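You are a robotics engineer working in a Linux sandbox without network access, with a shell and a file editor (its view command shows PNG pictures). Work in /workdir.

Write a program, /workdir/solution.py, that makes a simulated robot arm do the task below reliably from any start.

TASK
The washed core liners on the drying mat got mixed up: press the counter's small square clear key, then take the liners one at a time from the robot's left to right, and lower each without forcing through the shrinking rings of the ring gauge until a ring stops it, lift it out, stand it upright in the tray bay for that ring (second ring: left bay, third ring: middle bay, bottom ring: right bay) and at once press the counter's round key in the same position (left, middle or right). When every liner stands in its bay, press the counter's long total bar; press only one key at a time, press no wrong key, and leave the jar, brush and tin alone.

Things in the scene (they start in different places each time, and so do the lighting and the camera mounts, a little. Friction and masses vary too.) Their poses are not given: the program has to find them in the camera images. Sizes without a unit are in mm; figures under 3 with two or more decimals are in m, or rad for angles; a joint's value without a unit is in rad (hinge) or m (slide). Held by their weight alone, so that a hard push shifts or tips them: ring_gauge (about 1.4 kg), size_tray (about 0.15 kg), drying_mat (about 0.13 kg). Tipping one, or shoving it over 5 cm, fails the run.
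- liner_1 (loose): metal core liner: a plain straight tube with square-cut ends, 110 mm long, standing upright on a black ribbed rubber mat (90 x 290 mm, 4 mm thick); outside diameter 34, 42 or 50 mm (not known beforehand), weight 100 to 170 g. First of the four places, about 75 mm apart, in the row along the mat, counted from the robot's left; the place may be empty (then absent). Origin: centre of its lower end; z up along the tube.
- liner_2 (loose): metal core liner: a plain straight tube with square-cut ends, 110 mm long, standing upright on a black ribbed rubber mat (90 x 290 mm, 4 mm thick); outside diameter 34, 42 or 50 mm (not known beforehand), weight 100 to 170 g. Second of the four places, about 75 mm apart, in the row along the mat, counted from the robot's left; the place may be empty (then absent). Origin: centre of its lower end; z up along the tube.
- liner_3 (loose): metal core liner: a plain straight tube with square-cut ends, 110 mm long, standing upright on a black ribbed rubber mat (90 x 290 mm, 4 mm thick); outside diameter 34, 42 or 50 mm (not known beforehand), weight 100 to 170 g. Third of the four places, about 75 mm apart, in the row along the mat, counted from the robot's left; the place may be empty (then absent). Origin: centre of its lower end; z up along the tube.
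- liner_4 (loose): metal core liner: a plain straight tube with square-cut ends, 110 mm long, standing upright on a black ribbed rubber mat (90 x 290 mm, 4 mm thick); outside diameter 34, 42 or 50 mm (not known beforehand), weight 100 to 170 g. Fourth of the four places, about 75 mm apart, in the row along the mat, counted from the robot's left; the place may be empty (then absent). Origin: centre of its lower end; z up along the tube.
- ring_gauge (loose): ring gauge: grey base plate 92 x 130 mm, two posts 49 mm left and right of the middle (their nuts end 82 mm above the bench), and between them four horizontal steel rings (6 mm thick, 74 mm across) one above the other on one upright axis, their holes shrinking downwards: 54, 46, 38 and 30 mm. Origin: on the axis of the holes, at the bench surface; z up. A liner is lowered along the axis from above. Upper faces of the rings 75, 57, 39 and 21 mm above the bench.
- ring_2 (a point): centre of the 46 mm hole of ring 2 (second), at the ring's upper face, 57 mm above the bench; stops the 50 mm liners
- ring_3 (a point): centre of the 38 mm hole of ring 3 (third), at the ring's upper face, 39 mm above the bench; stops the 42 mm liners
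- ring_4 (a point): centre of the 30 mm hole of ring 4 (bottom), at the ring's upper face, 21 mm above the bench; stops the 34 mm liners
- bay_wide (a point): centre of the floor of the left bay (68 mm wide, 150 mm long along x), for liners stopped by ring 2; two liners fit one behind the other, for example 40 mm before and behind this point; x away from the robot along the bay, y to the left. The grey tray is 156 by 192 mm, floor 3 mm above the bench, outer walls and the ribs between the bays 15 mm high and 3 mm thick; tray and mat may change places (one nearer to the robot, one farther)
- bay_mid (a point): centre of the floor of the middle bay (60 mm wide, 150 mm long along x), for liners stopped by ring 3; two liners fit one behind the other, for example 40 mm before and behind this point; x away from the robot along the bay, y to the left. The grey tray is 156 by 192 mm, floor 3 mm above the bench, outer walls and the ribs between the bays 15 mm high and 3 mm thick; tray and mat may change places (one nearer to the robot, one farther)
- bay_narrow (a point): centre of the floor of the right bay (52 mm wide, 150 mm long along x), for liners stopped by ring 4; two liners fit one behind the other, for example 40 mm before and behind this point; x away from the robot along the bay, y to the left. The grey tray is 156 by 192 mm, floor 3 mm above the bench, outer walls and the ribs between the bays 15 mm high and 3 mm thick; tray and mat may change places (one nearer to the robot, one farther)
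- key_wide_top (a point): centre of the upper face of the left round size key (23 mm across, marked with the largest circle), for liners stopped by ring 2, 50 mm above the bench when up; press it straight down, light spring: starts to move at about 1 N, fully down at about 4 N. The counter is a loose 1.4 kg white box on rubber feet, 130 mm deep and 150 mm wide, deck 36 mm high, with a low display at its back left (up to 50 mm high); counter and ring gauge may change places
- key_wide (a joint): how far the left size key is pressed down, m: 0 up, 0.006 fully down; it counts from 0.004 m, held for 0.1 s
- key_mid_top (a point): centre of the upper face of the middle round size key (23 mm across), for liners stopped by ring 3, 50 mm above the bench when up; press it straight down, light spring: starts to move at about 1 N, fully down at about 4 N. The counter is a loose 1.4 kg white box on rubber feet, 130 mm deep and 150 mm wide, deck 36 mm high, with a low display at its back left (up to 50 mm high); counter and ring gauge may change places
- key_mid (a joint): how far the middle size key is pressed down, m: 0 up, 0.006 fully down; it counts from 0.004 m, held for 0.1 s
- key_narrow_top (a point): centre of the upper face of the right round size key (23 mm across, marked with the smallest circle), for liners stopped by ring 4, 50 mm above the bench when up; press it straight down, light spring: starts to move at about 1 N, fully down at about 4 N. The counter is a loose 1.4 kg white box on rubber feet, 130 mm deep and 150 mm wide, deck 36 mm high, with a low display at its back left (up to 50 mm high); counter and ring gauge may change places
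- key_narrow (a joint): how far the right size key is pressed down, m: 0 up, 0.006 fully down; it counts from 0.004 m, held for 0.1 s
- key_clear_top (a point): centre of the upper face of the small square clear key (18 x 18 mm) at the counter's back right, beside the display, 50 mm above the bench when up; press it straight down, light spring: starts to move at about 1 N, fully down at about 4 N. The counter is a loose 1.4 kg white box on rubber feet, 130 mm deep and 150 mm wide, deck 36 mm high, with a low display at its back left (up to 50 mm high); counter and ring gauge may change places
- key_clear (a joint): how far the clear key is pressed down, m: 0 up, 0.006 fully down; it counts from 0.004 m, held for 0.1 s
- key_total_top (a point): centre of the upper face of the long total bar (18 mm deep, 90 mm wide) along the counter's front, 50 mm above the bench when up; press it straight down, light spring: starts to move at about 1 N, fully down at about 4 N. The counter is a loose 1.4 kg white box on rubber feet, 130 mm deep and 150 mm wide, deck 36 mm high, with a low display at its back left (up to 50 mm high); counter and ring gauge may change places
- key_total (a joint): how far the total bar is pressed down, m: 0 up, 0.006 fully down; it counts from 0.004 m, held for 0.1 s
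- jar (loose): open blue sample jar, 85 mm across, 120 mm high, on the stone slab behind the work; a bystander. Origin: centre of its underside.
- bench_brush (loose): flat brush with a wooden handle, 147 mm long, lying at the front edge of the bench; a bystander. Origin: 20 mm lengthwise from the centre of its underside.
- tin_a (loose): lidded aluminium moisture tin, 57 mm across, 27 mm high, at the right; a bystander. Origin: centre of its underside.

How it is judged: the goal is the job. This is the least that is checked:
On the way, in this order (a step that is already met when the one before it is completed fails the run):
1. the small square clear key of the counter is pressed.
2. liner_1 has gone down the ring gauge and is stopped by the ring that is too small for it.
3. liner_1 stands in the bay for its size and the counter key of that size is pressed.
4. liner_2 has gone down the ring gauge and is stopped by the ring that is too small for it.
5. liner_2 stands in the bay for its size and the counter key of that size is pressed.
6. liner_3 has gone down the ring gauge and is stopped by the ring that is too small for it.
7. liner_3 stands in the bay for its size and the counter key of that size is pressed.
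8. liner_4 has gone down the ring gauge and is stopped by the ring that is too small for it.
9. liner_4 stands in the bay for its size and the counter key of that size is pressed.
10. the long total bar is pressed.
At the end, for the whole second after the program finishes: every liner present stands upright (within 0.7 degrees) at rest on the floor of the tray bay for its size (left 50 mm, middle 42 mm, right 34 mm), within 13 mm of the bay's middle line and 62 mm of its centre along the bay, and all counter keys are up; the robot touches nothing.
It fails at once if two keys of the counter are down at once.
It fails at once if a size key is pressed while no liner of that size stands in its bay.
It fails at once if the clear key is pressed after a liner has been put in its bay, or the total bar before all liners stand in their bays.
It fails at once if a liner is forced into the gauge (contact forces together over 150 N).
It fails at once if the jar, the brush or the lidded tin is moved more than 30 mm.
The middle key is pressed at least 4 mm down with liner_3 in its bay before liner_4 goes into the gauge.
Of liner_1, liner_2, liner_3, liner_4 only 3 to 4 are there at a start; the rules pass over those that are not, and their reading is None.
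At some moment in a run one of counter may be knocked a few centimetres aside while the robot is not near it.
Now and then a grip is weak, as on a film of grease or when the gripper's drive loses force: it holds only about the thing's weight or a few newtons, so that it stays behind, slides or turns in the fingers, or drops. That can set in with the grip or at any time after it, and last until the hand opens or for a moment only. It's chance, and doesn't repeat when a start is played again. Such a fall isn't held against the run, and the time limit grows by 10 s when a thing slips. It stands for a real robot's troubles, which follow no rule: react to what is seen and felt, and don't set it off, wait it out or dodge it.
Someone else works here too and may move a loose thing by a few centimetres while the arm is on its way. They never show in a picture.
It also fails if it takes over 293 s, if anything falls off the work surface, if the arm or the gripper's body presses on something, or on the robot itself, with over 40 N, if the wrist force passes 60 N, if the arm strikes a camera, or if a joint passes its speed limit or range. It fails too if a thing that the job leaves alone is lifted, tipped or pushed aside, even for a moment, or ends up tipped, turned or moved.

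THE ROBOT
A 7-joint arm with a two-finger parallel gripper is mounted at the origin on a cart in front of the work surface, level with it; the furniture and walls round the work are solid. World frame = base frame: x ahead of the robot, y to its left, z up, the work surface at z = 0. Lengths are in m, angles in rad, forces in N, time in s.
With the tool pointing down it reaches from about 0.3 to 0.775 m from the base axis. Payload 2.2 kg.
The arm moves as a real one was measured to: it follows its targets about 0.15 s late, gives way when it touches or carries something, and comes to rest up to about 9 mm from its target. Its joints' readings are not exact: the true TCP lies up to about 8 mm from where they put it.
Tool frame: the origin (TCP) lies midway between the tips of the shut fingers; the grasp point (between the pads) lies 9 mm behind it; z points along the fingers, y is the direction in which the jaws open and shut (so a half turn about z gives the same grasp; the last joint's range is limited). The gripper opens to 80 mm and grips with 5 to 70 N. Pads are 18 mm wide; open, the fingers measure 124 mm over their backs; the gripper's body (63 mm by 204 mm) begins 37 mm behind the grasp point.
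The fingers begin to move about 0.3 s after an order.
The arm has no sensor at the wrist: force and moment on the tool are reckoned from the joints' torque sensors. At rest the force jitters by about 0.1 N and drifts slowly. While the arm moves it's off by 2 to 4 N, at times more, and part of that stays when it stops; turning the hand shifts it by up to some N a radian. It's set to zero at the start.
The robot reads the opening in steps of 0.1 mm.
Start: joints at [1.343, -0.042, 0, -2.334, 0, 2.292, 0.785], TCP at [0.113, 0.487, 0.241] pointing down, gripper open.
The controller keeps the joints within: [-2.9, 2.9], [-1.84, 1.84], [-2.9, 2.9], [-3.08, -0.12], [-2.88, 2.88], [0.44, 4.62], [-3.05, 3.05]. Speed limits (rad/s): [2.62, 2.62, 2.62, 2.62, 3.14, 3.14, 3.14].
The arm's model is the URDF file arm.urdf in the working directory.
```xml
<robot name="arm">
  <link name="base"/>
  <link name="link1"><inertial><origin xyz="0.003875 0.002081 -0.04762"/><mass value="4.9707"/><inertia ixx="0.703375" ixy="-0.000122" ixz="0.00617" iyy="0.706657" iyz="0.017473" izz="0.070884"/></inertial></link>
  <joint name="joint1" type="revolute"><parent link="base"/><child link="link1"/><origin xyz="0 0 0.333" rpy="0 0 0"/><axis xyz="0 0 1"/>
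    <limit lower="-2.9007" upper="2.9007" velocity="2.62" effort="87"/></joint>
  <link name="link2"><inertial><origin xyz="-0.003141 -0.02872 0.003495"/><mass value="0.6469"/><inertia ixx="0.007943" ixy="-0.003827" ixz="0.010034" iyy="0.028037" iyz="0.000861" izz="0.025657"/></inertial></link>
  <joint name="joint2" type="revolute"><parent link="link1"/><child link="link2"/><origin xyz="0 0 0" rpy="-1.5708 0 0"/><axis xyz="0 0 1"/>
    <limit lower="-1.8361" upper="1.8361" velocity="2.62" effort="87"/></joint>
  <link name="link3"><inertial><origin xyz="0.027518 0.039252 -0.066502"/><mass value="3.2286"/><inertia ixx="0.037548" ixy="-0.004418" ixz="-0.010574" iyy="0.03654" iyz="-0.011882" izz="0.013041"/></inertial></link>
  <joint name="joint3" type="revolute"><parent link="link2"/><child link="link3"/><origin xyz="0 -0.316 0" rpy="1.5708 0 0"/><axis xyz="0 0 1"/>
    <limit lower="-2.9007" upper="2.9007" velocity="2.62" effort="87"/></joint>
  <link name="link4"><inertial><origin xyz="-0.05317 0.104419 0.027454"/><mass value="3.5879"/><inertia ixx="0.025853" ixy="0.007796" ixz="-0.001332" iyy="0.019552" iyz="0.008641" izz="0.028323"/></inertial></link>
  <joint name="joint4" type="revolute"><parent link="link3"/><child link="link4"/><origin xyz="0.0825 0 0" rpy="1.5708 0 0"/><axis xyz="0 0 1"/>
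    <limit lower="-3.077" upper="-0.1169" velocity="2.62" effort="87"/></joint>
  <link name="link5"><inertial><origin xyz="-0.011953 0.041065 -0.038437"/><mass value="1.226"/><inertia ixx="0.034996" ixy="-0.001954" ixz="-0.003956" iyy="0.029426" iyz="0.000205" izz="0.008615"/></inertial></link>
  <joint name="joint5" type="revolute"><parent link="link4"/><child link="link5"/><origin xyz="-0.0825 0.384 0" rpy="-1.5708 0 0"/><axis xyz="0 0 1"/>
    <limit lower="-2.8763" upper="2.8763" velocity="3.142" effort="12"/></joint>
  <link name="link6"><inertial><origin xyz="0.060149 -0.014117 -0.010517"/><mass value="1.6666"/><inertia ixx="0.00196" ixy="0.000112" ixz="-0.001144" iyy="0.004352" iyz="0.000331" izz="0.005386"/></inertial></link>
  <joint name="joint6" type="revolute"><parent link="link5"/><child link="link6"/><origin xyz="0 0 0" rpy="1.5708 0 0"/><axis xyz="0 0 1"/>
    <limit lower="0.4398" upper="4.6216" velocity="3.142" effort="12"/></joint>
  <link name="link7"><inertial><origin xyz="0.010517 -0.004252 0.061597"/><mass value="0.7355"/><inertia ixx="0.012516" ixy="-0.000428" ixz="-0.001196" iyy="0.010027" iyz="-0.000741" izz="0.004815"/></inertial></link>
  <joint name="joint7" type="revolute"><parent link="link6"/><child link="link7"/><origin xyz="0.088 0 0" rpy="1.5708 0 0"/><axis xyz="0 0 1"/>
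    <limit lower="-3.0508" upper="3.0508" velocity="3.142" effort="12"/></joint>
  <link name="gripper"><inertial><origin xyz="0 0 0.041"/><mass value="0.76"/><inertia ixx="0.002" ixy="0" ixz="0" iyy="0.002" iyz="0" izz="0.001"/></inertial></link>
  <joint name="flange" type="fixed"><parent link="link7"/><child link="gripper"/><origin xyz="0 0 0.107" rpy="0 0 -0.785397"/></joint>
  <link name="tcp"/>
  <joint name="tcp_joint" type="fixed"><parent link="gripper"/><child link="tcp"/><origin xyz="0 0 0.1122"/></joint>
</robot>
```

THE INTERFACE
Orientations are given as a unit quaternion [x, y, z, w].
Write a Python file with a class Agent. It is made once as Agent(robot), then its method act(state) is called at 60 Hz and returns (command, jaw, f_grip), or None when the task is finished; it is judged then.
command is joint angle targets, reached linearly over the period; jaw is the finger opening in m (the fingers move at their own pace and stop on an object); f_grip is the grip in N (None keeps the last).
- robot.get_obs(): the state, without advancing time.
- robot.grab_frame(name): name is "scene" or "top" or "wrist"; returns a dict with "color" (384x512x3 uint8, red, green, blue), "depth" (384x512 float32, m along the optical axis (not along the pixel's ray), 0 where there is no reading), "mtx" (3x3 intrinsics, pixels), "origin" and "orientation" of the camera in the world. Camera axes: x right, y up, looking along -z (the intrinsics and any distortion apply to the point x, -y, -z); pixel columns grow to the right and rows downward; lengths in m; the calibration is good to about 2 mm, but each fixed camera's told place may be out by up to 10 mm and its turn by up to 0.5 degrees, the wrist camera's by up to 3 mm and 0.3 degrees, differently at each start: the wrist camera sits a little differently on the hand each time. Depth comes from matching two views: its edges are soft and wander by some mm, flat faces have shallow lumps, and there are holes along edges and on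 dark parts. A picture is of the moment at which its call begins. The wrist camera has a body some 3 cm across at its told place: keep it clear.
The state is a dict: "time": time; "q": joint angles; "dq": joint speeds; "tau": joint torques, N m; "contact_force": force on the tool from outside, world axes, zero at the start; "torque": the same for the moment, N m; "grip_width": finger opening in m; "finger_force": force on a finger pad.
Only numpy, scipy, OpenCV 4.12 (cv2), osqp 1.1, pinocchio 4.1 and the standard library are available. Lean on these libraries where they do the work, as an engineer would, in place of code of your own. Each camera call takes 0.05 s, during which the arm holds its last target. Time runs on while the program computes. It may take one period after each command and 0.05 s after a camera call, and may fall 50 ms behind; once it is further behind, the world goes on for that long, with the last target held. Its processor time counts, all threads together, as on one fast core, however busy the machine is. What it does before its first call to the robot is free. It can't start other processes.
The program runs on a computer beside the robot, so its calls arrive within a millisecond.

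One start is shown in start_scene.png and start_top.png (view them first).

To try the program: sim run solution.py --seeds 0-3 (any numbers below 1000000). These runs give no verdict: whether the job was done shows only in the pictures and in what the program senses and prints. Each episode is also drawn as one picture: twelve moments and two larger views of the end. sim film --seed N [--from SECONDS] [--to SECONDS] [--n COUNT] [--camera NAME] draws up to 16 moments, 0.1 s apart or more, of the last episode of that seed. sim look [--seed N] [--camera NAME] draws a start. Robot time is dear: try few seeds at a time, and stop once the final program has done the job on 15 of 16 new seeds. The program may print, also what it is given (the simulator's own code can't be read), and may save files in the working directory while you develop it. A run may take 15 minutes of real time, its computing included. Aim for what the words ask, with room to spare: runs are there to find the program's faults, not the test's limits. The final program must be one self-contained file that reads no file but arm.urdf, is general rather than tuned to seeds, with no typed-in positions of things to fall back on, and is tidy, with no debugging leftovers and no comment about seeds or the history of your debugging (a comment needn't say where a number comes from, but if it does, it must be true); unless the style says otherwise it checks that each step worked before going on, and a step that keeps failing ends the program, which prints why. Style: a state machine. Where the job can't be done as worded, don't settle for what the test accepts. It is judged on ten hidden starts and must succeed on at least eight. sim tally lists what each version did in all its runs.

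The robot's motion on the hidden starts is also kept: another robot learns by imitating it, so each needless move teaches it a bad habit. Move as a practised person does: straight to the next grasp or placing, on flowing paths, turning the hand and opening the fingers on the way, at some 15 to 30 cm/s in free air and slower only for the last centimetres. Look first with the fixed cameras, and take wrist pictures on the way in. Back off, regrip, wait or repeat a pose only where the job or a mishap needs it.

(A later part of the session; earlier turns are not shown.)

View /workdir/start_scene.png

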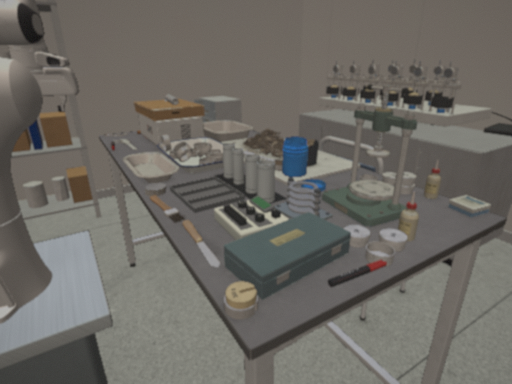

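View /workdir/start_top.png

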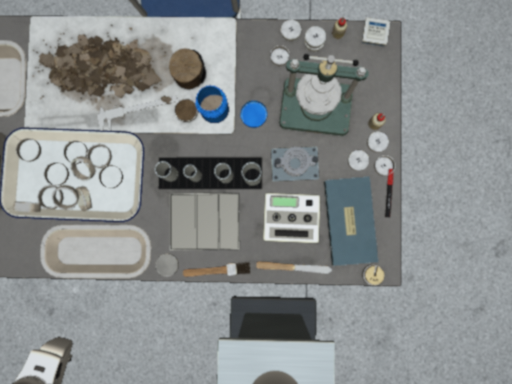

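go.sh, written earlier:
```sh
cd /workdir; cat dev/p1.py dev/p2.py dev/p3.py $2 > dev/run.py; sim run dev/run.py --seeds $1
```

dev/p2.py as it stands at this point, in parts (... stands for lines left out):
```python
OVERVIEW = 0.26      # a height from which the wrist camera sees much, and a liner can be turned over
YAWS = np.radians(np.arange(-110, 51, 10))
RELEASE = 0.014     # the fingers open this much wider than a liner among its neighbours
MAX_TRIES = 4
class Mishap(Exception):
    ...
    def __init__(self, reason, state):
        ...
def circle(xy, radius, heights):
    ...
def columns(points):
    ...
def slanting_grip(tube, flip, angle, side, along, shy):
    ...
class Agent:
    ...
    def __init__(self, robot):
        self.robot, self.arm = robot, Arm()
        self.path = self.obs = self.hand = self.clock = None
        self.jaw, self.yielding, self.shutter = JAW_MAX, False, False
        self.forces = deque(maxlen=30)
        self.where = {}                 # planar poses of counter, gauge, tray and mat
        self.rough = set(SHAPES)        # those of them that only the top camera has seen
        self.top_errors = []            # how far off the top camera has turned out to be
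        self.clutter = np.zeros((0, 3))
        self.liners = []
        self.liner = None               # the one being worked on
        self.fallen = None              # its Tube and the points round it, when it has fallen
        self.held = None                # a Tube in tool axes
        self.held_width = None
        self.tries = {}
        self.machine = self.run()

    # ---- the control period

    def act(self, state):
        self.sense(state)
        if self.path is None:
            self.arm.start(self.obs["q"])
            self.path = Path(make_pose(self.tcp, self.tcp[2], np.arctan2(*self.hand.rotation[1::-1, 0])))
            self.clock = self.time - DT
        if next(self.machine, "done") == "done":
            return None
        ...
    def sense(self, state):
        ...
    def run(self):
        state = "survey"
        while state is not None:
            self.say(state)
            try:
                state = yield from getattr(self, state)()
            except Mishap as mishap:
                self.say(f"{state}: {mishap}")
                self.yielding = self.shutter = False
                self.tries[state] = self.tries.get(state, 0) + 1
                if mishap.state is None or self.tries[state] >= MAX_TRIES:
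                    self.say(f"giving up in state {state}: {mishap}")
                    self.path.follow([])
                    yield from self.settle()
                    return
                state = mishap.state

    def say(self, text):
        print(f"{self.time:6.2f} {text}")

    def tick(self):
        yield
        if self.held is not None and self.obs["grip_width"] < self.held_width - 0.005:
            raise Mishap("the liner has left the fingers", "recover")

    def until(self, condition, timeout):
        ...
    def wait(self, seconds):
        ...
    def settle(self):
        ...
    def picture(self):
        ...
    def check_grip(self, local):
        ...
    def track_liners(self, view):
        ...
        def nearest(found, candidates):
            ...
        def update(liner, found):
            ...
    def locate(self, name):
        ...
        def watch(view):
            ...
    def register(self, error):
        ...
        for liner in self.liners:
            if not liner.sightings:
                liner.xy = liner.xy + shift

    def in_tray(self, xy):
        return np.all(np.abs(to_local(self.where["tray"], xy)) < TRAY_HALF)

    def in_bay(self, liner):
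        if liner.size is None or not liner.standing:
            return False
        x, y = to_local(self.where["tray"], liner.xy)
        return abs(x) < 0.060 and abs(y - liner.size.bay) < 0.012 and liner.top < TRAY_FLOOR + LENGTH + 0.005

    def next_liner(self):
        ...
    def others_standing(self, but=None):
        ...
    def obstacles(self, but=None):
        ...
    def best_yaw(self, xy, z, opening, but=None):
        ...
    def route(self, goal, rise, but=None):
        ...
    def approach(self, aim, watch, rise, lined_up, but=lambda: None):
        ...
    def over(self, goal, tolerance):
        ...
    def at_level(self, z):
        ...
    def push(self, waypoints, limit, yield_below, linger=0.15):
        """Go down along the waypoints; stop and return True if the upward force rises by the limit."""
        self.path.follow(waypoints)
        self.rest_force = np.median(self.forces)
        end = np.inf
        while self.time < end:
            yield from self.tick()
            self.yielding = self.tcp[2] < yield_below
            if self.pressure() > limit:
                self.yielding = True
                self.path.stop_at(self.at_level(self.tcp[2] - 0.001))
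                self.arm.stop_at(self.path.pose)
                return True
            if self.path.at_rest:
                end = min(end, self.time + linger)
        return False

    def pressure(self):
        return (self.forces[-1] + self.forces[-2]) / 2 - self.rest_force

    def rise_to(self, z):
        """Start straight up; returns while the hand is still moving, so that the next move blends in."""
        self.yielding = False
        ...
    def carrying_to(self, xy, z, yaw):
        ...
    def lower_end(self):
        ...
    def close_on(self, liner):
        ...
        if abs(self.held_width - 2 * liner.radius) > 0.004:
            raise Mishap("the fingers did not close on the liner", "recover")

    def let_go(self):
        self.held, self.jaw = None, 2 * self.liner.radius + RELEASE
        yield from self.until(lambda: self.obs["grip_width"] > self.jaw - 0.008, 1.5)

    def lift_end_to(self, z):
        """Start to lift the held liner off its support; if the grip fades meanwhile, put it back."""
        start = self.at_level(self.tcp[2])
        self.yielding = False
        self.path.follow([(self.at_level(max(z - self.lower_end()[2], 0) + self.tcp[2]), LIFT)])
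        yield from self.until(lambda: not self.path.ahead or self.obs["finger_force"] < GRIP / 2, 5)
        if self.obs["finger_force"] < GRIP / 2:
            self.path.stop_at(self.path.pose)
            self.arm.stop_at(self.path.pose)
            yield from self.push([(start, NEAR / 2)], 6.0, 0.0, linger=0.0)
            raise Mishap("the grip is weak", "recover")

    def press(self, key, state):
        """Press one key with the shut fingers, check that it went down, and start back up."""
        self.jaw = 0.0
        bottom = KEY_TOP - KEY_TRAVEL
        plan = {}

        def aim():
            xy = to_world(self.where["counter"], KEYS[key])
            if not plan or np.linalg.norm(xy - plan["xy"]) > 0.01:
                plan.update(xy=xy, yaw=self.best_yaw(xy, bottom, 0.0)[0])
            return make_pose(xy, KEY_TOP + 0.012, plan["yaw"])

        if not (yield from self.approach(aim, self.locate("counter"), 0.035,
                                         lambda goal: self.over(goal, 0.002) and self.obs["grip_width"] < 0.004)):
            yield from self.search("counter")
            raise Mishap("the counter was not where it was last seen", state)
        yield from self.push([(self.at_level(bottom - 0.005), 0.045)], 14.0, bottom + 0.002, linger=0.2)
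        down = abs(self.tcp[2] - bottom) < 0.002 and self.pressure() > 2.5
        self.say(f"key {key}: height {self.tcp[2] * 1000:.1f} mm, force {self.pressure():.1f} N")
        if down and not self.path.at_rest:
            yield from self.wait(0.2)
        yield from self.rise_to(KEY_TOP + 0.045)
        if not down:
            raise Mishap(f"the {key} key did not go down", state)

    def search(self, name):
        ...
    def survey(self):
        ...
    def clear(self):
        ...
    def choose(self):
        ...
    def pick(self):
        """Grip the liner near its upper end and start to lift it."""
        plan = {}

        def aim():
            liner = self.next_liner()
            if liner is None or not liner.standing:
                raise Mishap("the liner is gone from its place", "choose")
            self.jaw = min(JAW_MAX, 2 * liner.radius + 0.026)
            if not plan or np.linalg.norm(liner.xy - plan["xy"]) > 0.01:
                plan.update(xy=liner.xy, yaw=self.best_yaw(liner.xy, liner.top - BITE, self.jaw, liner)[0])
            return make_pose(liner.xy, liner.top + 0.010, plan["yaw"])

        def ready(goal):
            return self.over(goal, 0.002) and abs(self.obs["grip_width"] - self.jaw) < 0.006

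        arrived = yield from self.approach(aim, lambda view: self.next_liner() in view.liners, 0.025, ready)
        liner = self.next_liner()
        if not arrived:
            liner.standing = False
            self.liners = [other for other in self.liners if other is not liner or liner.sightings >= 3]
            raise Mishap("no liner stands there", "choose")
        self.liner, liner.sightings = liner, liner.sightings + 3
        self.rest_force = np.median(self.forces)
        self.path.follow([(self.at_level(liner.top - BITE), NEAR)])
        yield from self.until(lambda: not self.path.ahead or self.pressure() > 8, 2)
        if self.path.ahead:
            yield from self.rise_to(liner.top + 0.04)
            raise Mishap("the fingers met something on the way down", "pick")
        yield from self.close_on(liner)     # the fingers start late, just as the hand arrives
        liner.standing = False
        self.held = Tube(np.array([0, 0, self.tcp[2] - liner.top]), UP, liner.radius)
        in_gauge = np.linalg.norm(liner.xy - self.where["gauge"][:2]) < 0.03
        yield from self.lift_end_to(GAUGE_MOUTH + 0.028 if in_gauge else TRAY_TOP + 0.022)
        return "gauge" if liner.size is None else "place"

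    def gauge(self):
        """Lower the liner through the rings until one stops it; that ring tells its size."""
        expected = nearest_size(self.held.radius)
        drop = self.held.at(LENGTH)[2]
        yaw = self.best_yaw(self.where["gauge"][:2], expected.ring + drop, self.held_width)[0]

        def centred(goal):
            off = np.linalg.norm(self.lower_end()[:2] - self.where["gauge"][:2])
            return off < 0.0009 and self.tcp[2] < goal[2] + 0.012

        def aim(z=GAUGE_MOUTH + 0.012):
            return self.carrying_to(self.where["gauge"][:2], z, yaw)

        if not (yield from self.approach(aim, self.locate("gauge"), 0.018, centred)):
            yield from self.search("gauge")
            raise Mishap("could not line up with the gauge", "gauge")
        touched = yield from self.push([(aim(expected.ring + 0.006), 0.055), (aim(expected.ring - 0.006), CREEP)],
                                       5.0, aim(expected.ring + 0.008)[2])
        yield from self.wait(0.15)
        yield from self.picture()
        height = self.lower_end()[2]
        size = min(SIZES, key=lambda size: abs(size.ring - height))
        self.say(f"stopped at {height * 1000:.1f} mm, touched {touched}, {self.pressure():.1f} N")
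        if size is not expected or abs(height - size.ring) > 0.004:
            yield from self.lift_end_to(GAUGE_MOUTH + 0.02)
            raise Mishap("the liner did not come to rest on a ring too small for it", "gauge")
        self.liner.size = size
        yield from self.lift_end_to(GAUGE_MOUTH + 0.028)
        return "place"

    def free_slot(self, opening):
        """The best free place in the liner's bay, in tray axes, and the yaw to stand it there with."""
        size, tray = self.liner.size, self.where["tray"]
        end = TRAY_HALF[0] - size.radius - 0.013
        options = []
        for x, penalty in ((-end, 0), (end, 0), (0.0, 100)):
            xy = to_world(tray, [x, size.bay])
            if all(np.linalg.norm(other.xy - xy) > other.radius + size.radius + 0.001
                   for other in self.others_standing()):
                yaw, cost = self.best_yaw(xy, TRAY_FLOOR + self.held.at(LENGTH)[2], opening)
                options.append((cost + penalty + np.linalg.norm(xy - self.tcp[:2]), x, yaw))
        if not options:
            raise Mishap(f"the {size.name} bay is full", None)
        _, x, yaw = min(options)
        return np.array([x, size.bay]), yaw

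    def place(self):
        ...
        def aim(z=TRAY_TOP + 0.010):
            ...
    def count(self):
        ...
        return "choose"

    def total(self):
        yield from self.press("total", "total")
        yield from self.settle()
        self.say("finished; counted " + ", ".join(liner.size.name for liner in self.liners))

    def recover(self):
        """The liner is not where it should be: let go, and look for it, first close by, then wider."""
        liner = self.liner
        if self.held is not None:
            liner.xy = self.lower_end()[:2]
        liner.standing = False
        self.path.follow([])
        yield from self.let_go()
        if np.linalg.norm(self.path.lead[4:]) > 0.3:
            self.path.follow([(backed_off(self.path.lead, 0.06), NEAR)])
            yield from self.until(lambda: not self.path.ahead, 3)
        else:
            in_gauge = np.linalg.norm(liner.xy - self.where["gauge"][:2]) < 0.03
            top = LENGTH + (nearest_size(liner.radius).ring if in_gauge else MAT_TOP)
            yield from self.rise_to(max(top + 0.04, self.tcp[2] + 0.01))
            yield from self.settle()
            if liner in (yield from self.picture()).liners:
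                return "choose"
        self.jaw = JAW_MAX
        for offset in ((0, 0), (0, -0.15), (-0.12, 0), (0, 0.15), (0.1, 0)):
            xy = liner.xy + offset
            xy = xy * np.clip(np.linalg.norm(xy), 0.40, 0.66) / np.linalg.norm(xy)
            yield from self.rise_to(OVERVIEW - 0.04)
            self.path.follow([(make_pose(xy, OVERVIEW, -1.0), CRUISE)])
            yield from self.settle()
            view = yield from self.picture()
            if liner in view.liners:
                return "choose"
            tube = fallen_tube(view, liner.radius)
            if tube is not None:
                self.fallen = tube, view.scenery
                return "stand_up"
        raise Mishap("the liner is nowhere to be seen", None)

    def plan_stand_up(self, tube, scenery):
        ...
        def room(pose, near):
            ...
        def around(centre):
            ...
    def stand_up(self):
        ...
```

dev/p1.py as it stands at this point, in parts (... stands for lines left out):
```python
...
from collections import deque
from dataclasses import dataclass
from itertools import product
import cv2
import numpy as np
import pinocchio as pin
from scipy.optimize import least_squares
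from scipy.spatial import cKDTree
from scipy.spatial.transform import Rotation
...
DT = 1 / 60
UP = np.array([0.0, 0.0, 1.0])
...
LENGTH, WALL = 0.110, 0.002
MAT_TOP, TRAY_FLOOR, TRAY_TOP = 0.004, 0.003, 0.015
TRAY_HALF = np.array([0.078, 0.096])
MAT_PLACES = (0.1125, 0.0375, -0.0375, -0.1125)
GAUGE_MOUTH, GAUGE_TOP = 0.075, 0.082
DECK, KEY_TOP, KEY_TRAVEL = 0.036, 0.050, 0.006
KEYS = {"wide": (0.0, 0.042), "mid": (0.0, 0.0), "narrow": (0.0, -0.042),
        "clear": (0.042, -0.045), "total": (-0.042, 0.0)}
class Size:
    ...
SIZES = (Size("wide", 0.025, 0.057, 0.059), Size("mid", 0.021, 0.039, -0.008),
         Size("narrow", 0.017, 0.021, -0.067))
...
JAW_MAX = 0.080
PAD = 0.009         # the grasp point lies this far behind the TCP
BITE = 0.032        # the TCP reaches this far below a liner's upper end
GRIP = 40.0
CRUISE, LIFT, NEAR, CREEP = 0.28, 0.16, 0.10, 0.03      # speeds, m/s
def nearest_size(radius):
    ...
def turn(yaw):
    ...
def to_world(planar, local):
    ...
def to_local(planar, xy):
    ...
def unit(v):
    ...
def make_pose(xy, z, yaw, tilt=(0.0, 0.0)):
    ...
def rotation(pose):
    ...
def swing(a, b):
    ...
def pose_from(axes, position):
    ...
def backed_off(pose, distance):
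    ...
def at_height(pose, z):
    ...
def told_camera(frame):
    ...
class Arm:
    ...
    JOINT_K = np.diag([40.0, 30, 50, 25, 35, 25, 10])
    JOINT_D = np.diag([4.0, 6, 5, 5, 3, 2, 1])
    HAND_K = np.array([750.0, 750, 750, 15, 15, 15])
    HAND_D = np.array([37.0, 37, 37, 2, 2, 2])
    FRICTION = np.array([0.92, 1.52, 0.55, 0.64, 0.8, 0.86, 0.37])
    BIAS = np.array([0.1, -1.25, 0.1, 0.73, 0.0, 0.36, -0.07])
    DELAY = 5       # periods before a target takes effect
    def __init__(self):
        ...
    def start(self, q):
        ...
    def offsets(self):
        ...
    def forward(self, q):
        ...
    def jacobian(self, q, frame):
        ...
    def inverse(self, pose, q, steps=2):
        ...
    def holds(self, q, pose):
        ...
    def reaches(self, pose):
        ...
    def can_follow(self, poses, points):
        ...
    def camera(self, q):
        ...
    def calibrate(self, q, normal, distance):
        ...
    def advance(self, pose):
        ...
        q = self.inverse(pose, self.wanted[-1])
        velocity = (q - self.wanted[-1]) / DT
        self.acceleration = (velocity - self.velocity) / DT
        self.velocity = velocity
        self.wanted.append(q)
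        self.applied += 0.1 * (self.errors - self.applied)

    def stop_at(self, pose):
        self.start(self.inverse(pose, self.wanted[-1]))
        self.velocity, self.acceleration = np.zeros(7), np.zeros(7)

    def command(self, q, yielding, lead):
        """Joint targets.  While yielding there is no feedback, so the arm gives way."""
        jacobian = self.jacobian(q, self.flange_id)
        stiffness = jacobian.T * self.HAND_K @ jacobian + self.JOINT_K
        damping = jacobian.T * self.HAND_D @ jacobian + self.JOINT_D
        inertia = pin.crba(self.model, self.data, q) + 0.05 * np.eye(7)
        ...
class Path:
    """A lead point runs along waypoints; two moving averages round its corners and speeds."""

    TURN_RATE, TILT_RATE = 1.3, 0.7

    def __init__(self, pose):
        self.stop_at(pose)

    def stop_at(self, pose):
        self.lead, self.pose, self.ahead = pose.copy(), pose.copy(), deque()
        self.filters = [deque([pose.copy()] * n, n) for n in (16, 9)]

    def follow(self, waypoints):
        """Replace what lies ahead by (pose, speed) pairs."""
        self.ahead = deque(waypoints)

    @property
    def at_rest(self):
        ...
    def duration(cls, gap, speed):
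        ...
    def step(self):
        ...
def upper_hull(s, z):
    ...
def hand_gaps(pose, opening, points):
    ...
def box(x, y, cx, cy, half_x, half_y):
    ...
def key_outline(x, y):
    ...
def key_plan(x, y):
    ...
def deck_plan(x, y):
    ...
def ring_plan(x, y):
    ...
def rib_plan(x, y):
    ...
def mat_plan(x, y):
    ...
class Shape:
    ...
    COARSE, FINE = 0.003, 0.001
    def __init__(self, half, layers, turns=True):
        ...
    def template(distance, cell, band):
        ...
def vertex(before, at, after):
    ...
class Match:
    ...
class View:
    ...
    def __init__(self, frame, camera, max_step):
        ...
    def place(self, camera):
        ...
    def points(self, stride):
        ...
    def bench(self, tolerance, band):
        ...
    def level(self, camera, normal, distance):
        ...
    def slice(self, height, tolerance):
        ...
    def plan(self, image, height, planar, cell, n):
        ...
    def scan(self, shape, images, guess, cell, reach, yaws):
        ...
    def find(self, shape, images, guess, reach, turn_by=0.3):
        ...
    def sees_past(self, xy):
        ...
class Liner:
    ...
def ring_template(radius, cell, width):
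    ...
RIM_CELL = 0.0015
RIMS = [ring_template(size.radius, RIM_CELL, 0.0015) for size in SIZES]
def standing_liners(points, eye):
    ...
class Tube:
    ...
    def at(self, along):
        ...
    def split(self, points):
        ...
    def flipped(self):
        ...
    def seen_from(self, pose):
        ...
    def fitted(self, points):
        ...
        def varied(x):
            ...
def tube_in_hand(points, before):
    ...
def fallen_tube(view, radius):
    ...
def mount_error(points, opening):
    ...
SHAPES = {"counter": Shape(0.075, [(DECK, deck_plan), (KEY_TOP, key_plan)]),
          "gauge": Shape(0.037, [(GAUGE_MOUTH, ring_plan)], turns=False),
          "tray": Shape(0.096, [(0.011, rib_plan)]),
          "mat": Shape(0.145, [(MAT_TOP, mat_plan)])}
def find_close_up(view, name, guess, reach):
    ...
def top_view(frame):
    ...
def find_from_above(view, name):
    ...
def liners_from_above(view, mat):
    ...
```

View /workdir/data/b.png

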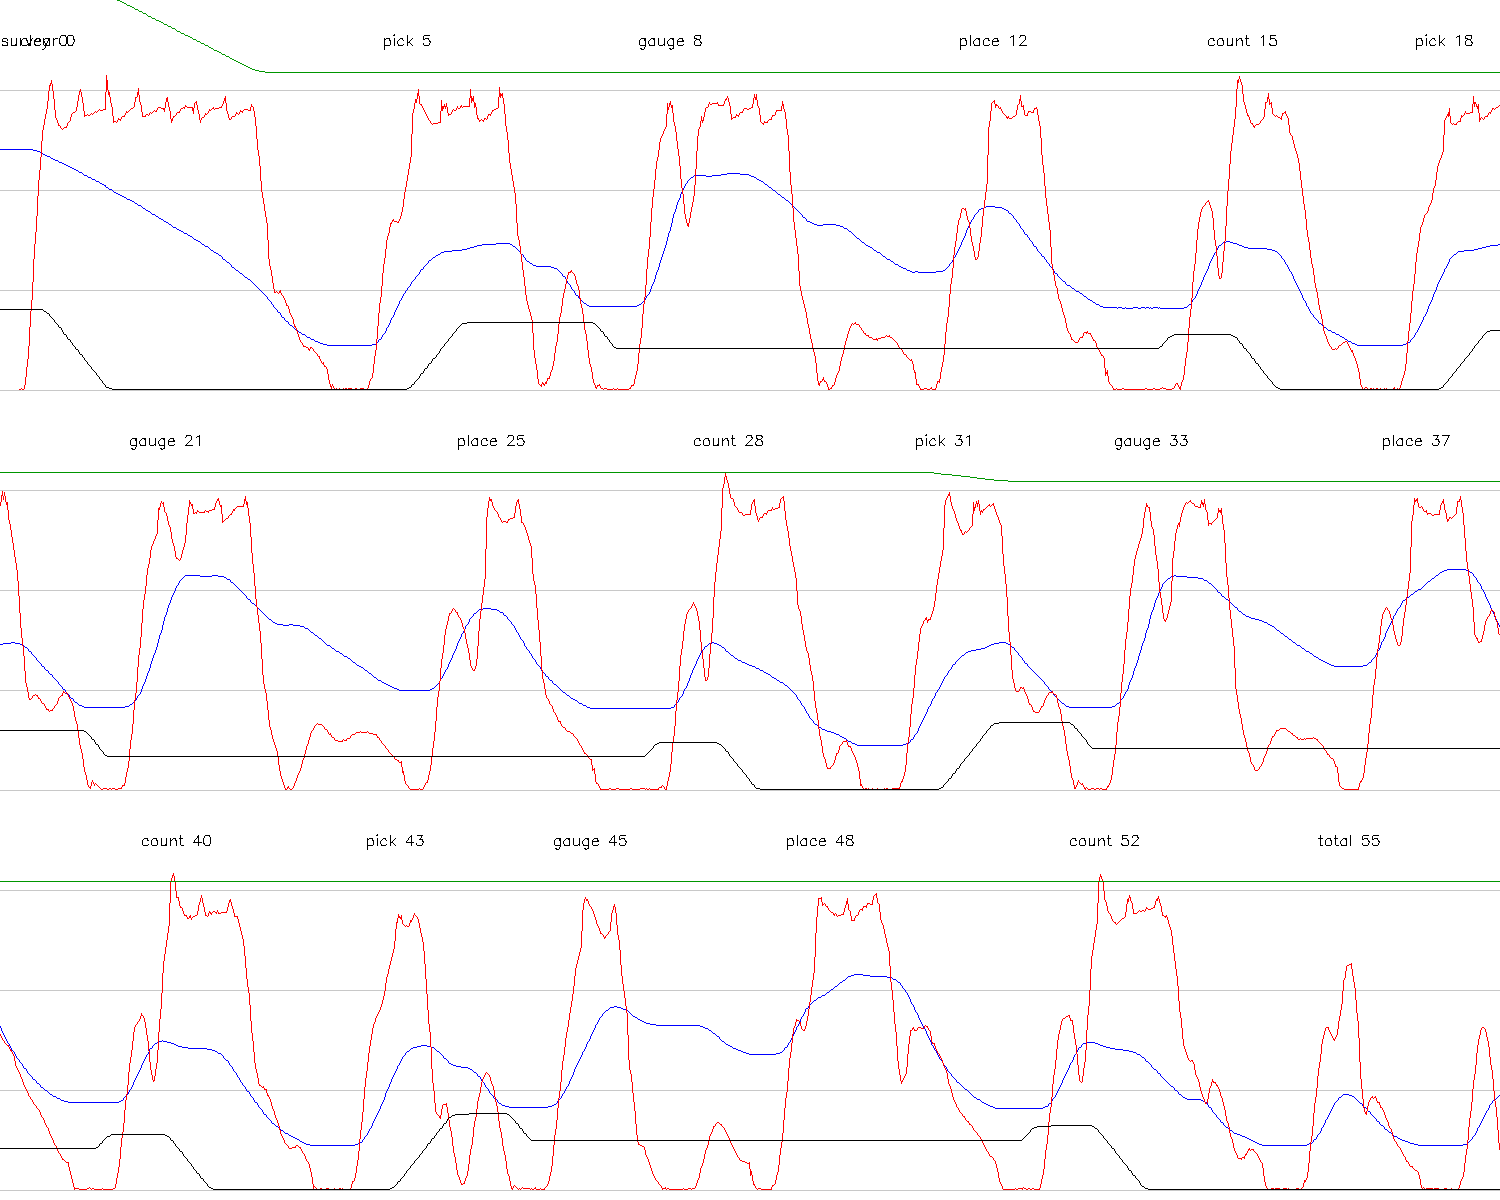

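```bash
cd /workdir; python - <<'E'
p=open('dev/p2.py').read()
def rep(a,b):
    global p
    assert p.count(a)==1,(a,p.count(a));p=p.replace(a,b)
rep('''        if self.held is not None and self.obs["grip_width"] < self.held_width - 0.005:
            raise Mishap("the liner has left the fingers", "recover")
''','''        if self.held is None:
            return
        if self.obs["grip_width"] < self.held_width - 0.005:
            raise Mishap("the liner has left the fingers", "recover")
        if self.support is not None:
            moved = self.tcp - self.support[:3]
            if np.linalg.norm(moved[:2]) > 0.006 or moved[2] > 0.06:
                self.support = None
            elif self.obs["finger_force"] < GRIP / 2:
                raise Mishap("the grip is fading", "put_back")
''')
rep("        self.held_width = None\n","        self.held_width = None\n        self.support = None             # the pose it was lifted from, while it can still be put back\n")
i=p.index("    def lift_end_to(");j=p.index("    def press(")
p=p[:i]+'''    def lift_end_to(self, z):
        self.support = self.at_level(self.tcp[2])
        yield from self.rise_to(z + self.tcp[2] - self.lower_end()[2])

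'''+p[j:]
rep("self.held, self.jaw = None, 2 * self.liner.radius + RELEASE","self.held, self.support, self.jaw = None, None, 2 * self.liner.radius + RELEASE")
rep('''                self.path.stop_at(self.at_level(self.tcp[2] - 0.001))
                self.arm.stop_at(self.path.pose)
''','''                self.stop_at(at_height(self.path.pose, self.tcp[2] - 0.001))
''')
rep('''    def pressure(self):''','''    def stop_at(self, pose):
        self.path.stop_at(pose)
        self.arm.stop_at(pose)

    def pressure(self):''')
rep('''        yield from self.push([(self.at_level(bottom - 0.005), 0.045)], 14.0, bottom + 0.002, linger=0.2)
''','''        yield from self.push([(self.at_level(KEY_TOP), 0.06), (self.at_level(bottom - 0.0035), 0.04)],
                             14.0, bottom + 0.002, linger=0.0)
        yield from self.wait(0.15)
''')
rep('''        if down and not self.path.at_rest:
            yield from self.wait(0.2)
''','')
rep("return self.over(goal, 0.002) and abs(","return self.over(goal, 0.0035) and abs(")
rep("off < 0.0009","off < 0.0011")
rep('''            yield from self.rise_to(liner.top + 0.04)
            raise''','''            self.stop_at(at_height(self.path.pose, self.tcp[2]))
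            yield from self.rise_to(liner.top + 0.04)
            raise''')
rep('''        in_gauge = np.linalg.norm(liner.xy - self.where["gauge"][:2]) < 0.03
        yield from self.lift_end_to(GAUGE_MOUTH + 0.028 if in_gauge else TRAY_TOP + 0.022)
''','''        if self.in_gauge(liner):
            liner.size = liner.size or self.stopping_ring()
            yield from self.lift_end_to(GAUGE_MOUTH + 0.028)
        else:
            yield from self.lift_end_to(liner.top - LENGTH + 0.033)
''')
rep('''    def in_bay(self''','''    def in_gauge(self, liner):
        return np.linalg.norm(liner.xy - self.where["gauge"][:2]) < 0.03

    def stopping_ring(self):
        """The size told by the ring on which the held liner rests; None if it rests on none, or
        on one that the width of the grip says it should have passed."""
        size = min(SIZES, key=lambda size: abs(size.ring - self.lower_end()[2]))
        fits = abs(size.ring - self.lower_end()[2]) < 0.004 and abs(2 * size.radius - self.held_width) < 0.004
        return size if fits else None

    def in_bay(self''')
i=p.index("        height = self.lower_end()[2]");j=p.index("    def free_slot(")
p=p[:i]+'''        self.liner.size = self.stopping_ring()
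        self.say(f"stopped at {self.lower_end()[2] * 1000:.1f} mm, touched {touched}, {self.pressure():.1f} N")
        if self.liner.size is None:
            yield from self.lift_end_to(GAUGE_MOUTH + 0.02)
            raise Mishap("the liner did not come to rest on a ring too small for it", "gauge")
        if self.obs["finger_force"] < GRIP / 2 or abs(self.held.end[2] + BITE) > 0.01:
            raise Mishap("the grip is too poor to lift the liner out", "recover")
        yield from self.lift_end_to(GAUGE_MOUTH + 0.028)
        return "place"

'''+p[j:]
rep('''        self.path.follow([])
        yield from self.let_go()
        if np.linalg.norm(self.path.lead[4:]) > 0.3:
            self.path.follow([(backed_off(self.path.lead, 0.06), NEAR)])
            yield from self.until(lambda: not self.path.ahead, 3)
        else:
            in_gauge = np.linalg.norm(liner.xy - self.where["gauge"][:2]) < 0.03
            top = LENGTH + (nearest_size(liner.radius).ring if in_gauge else MAT_TOP)
            yield from self.rise_to(max(top + 0.04, self.tcp[2] + 0.01))
            yield from self.settle()
            if liner in (yield from self.picture()).liners:
                return "choose"
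''','''        self.held = None
        self.stop_at(self.path.pose)
        if self.obs["grip_width"] < 2 * liner.radius - 0.004:
            yield from self.rise_to(self.tcp[2] + 0.02)     # shut fingers might be in its mouth
        yield from self.let_go()
        if np.linalg.norm(self.path.lead[4:]) > 0.3:
            self.path.follow([(backed_off(self.path.lead, 0.06), NEAR)])
            yield from self.until(lambda: not self.path.ahead, 3)
        else:
            top = LENGTH + (nearest_size(liner.radius).ring if self.in_gauge(liner) else MAT_TOP)
            yield from self.rise_to(top + 0.035)
            yield from self.settle()
            if liner in (yield from self.picture()).liners:
                return "choose"
''')
rep('''    def recover(self):''','''    def put_back(self):
        """The grip has faded just above the liner's support: lower it again, to take a new grip."""
        support, self.support = self.support, None
        self.stop_at(self.path.pose)
        yield from self.push([(support, NEAR)], 8.0, 0.0, linger=0.0)
        return "recover"

    def recover(self):''')
open('dev/p2.py','w').write(p)
E
cat > dev/inj.py <<'E'

_Log = Agent
class Agent(_Log):
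    PLAN = None
    def act(s, st):
        r = super().act(st)
        if r is None: return r
        if s.PLAN is None:
            rg = np.random.default_rng(int(s.robot.frames[0][2]['origin'][1] * 1e6) % 10000)
            s.PLAN = [str(rg.choice(['gauge', 'place'])), int(rg.integers(1, 4)), float(rg.uniform(0.2, 1.0))]; s.t0 = None; print('inject', s.PLAN)
        ts = [t for t, n in s.said if n == s.PLAN[0]]
        if s.t0 is None and len(ts) >= s.PLAN[1]: s.t0 = ts[-1] + s.PLAN[2]; s.w0 = s.held_width
        if s.t0 is not None and s.t0 < s.time < s.t0 + 0.22: return r[0], s.w0 + 0.003, r[2]
        return r
E
time sh dev/go.sh 3-6 dev/inj.py
```

```text
seed 3: ran (34.89 s, 0.47 s of it while the program computed)
  peaks (forces smoothed over 0.04 s; joint_speed as a share of its limit): {'wrist_N': 9.69, 'joint_speed': 0.37}; upsets: ['ring_gauge was moved 25 mm at 2.2 s']
  printed:
    inject ['gauge', 3, 0.4005419115851527]
      3.92 key clear: height 44.5 mm, force 6.5 N
      6.83 grip 33.3 mm, 40.0 N
     10.94 stopped at 21.2 mm, touched True, 3.7 N
     13.06 set down at 3.3 mm, touched True, 6.8 N
     16.23 key narrow: height 44.5 mm, force 7.9 N
     18.86 grip 41.2 mm, 40.0 N
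     22.06 stopped at 39.2 mm, touched True, 5.4 N
     24.29 set down at 3.1 mm, touched True, 12.3 N
     27.32 key mid: height 44.5 mm, force 8.8 N
     29.82 grip 49.4 mm, 40.0 N
    30.77 ff 6.7 at [0.532 0.03  0.17 ] gauge
    30.99 tube None
     31.11 gauge: the liner has left the fingers
     33.19 stand_up: there is no room to take hold of the fallen liner
     33.19 giving up in state stand_up: there is no room to take hold of the fallen liner
    data/run_2597.pkl
seed 4: ran (68.47 s, 0.83 s of it while the program computed)
  peaks (forces smoothed over 0.04 s; joint_speed as a share of its limit): {'wrist_N': 7.49, 'joint_speed': 0.51}
  printed:
    inject ['place', 2, 0.25224296060951246]
      4.20 key clear: height 44.8 mm, force 5.6 N
      7.37 grip 41.2 mm, 40.0 N
    7.52 ff 30.0 at [0.637 0.3   0.083] grip 41.2 mm, 40.0 N
      7.53 pick: the grip is fading
    7.63 ff 40.0 at [0.637 0.3   0.086] put_back
     10.72 grip 41.2 mm, 40.0 N
     14.47 stopped at 39.3 mm, touched True, 3.9 N
     16.70 set down at 3.1 mm, touched True, 13.1 N
     19.92 key mid: height 44.9 mm, force 7.2 N
     22.70 grip 33.3 mm, 40.0 N
    23.52 ff 29.9 at [0.62  0.213 0.201] gauge
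    23.70 ff 40.0 at [0.605 0.187 0.215] gauge
    24.02 tube Tube(end=array([ 0.00020856, -0.00016297, -0.02777136]), axis=array([-0.02967665, -0.00323717,  0.99955431]), radius=0.017)
    24.38 tube Tube(end=array([ 0.00015324, -0.00021129, -0.02770112]), axis=array([-0.02850722, -0.00281355,  0.99958963]), radius=0.017)
    24.60 tube Tube(end=array([ 0.0001989 , -0.00013702, -0.0277836 ]), axis=array([-0.02961775, -0.00183782,  0.99955961]), radius=0.017)
    24.82 tube Tube(end=array([ 0.00012777, -0.00013328, -0.02765737]), axis=array([-0.0278609 , -0.00441403,  0.99960206]), radius=0.017)
    25.03 tube Tube(end=array([ 0.00012177, -0.00016268, -0.02767707]), axis=array([-0.02707111, -0.00174726,  0.99963198]), radius=0.017)
    26.82 tube Tube(end=array([ 0.00017927, -0.00022972, -0.02767399]), axis=array([-0.02970341,  0.00136302,  0.99955783]), radius=0.017)
     26.82 stopped at 21.2 mm, touched True, 5.2 N
    27.67 tube Tube(end=array([ 0.0001437 , -0.00032398, -0.02775247]), axis=array([-2.72508372e-02,  2.29727124e-04,  9.99628601e-01]), radius=0.017)
    27.88 ff 8.2 at [0.504 0.061 0.18 ] place
    28.03 tube Tube(end=array([-0.00021743, -0.0018447 ,  0.01444249]), axis=array([-0.05183665,  0.00756328,  0.99862694]), radius=0.017)
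    28.25 tube Tube(end=array([-0.00387387, -0.00306482, -0.01469341]), axis=array([0.33152568, 0.14525785, 0.93219681]), radius=0.017)
     28.27 place: the liner has left the fingers
     30.18 plan (False, np.float64(1.1344640137963142), 1, 0.02, 0.0) [ 0.63809102  0.22543067  0.09019644  2.03151701 -1.01617608 -0.50437562] Tube(end=array([0.53361675, 0.08501392, 0.03177602]), axis=array([ 0.06283656,  0.99802198, -0.0019198 ]), radius=0.017)
     35.84 grip 33.3 mm, 40.0 N
    35.84 ff 40.0 at [0.535 0.109 0.024] grip 33.3 mm, 40.0 N
     47.64 grip 33.3 mm, 40.0 N
     50.09 set down at 3.2 mm, touched True, 8.2 N
     53.31 key narrow: height 44.9 mm, force 6.4 N
     55.94 grip 41.2 mm, 40.0 N
     58.99 stopped at 39.4 mm, touched True, 6.6 N
     61.14 set down at 3.2 mm, touched True, 5.3 N
     64.17 key mid: height 44.9 mm, force 6.7 N
     66.11 key total: height 44.8 mm, force 5.7 N
     66.81 finished; counted mid, narrow, mid
    data/run_0738.pkl
seed 5: ran (12.17 s, 0.98 s of it while the program computed)
  peaks (forces smoothed over 0.04 s; joint_speed as a share of its limit): {'wrist_N': 7.93, 'joint_speed': 0.3}
  printed:
    inject ['gauge', 1, 0.36667375053969925]
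      3.85 key clear: height 44.5 mm, force 5.6 N
      7.02 grip 41.2 mm, 40.0 N
    7.97 ff 0.0 at [0.492 0.284 0.215] gauge
      8.27 gauge: the liner has left the fingers
      9.88 stand_up: there is no room to take hold of the fallen liner
      9.88 giving up in state stand_up: there is no room to take hold of the fallen liner
    data/run_5383.pkl
seed 6: ran (30.51 s, 1.26 s of it while the program computed)
  peaks (forces smoothed over 0.04 s; joint_speed as a share of its limit): {'wrist_N': 7.3, 'joint_speed': 0.37}; upsets: ['counter knocked at 8.9 s']
  printed:
    inject ['place', 2, 0.5769517881103503]
      4.27 key clear: height 44.6 mm, force 2.1 N
      4.62 clear: the clear key did not go down
      5.87 key clear: height 44.5 mm, force 6.9 N
      9.08 grip 41.2 mm, 40.0 N
     12.58 stopped at 38.8 mm, touched True, 7.3 N
     14.82 set down at 2.9 mm, touched True, 11.0 N
     17.90 key mid: height 44.6 mm, force 3.7 N
     20.37 grip 41.2 mm, 40.0 N
     23.87 stopped at 38.9 mm, touched True, 5.3 N
    25.18 ff 0.0 at [0.425 0.149 0.147] place
    25.40 tube Tube(end=array([-0.00046641, -0.01222759,  0.00568145]), axis=array([0.24588861, 0.13552206, 0.95977735]), radius=0.021)
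     25.47 place: the liner has left the fingers
     27.95 stand_up: there is no room to take hold of the fallen liner
     27.95 giving up in state stand_up: there is no room to take hold of the fallen liner
    data/run_1503.pkl
seed 3 drawn, picture: /workdir/pics/film_20_3.png
seed 4 drawn, picture: /workdir/pics/film_20_4.png
seed 5 drawn, picture: /workdir/pics/film_20_5.png
seed 6 drawn, picture: /workdir/pics/film_20_6.png
4 run

real	3m58.569s
user	0m0.062s
sys	0m0.038s
```

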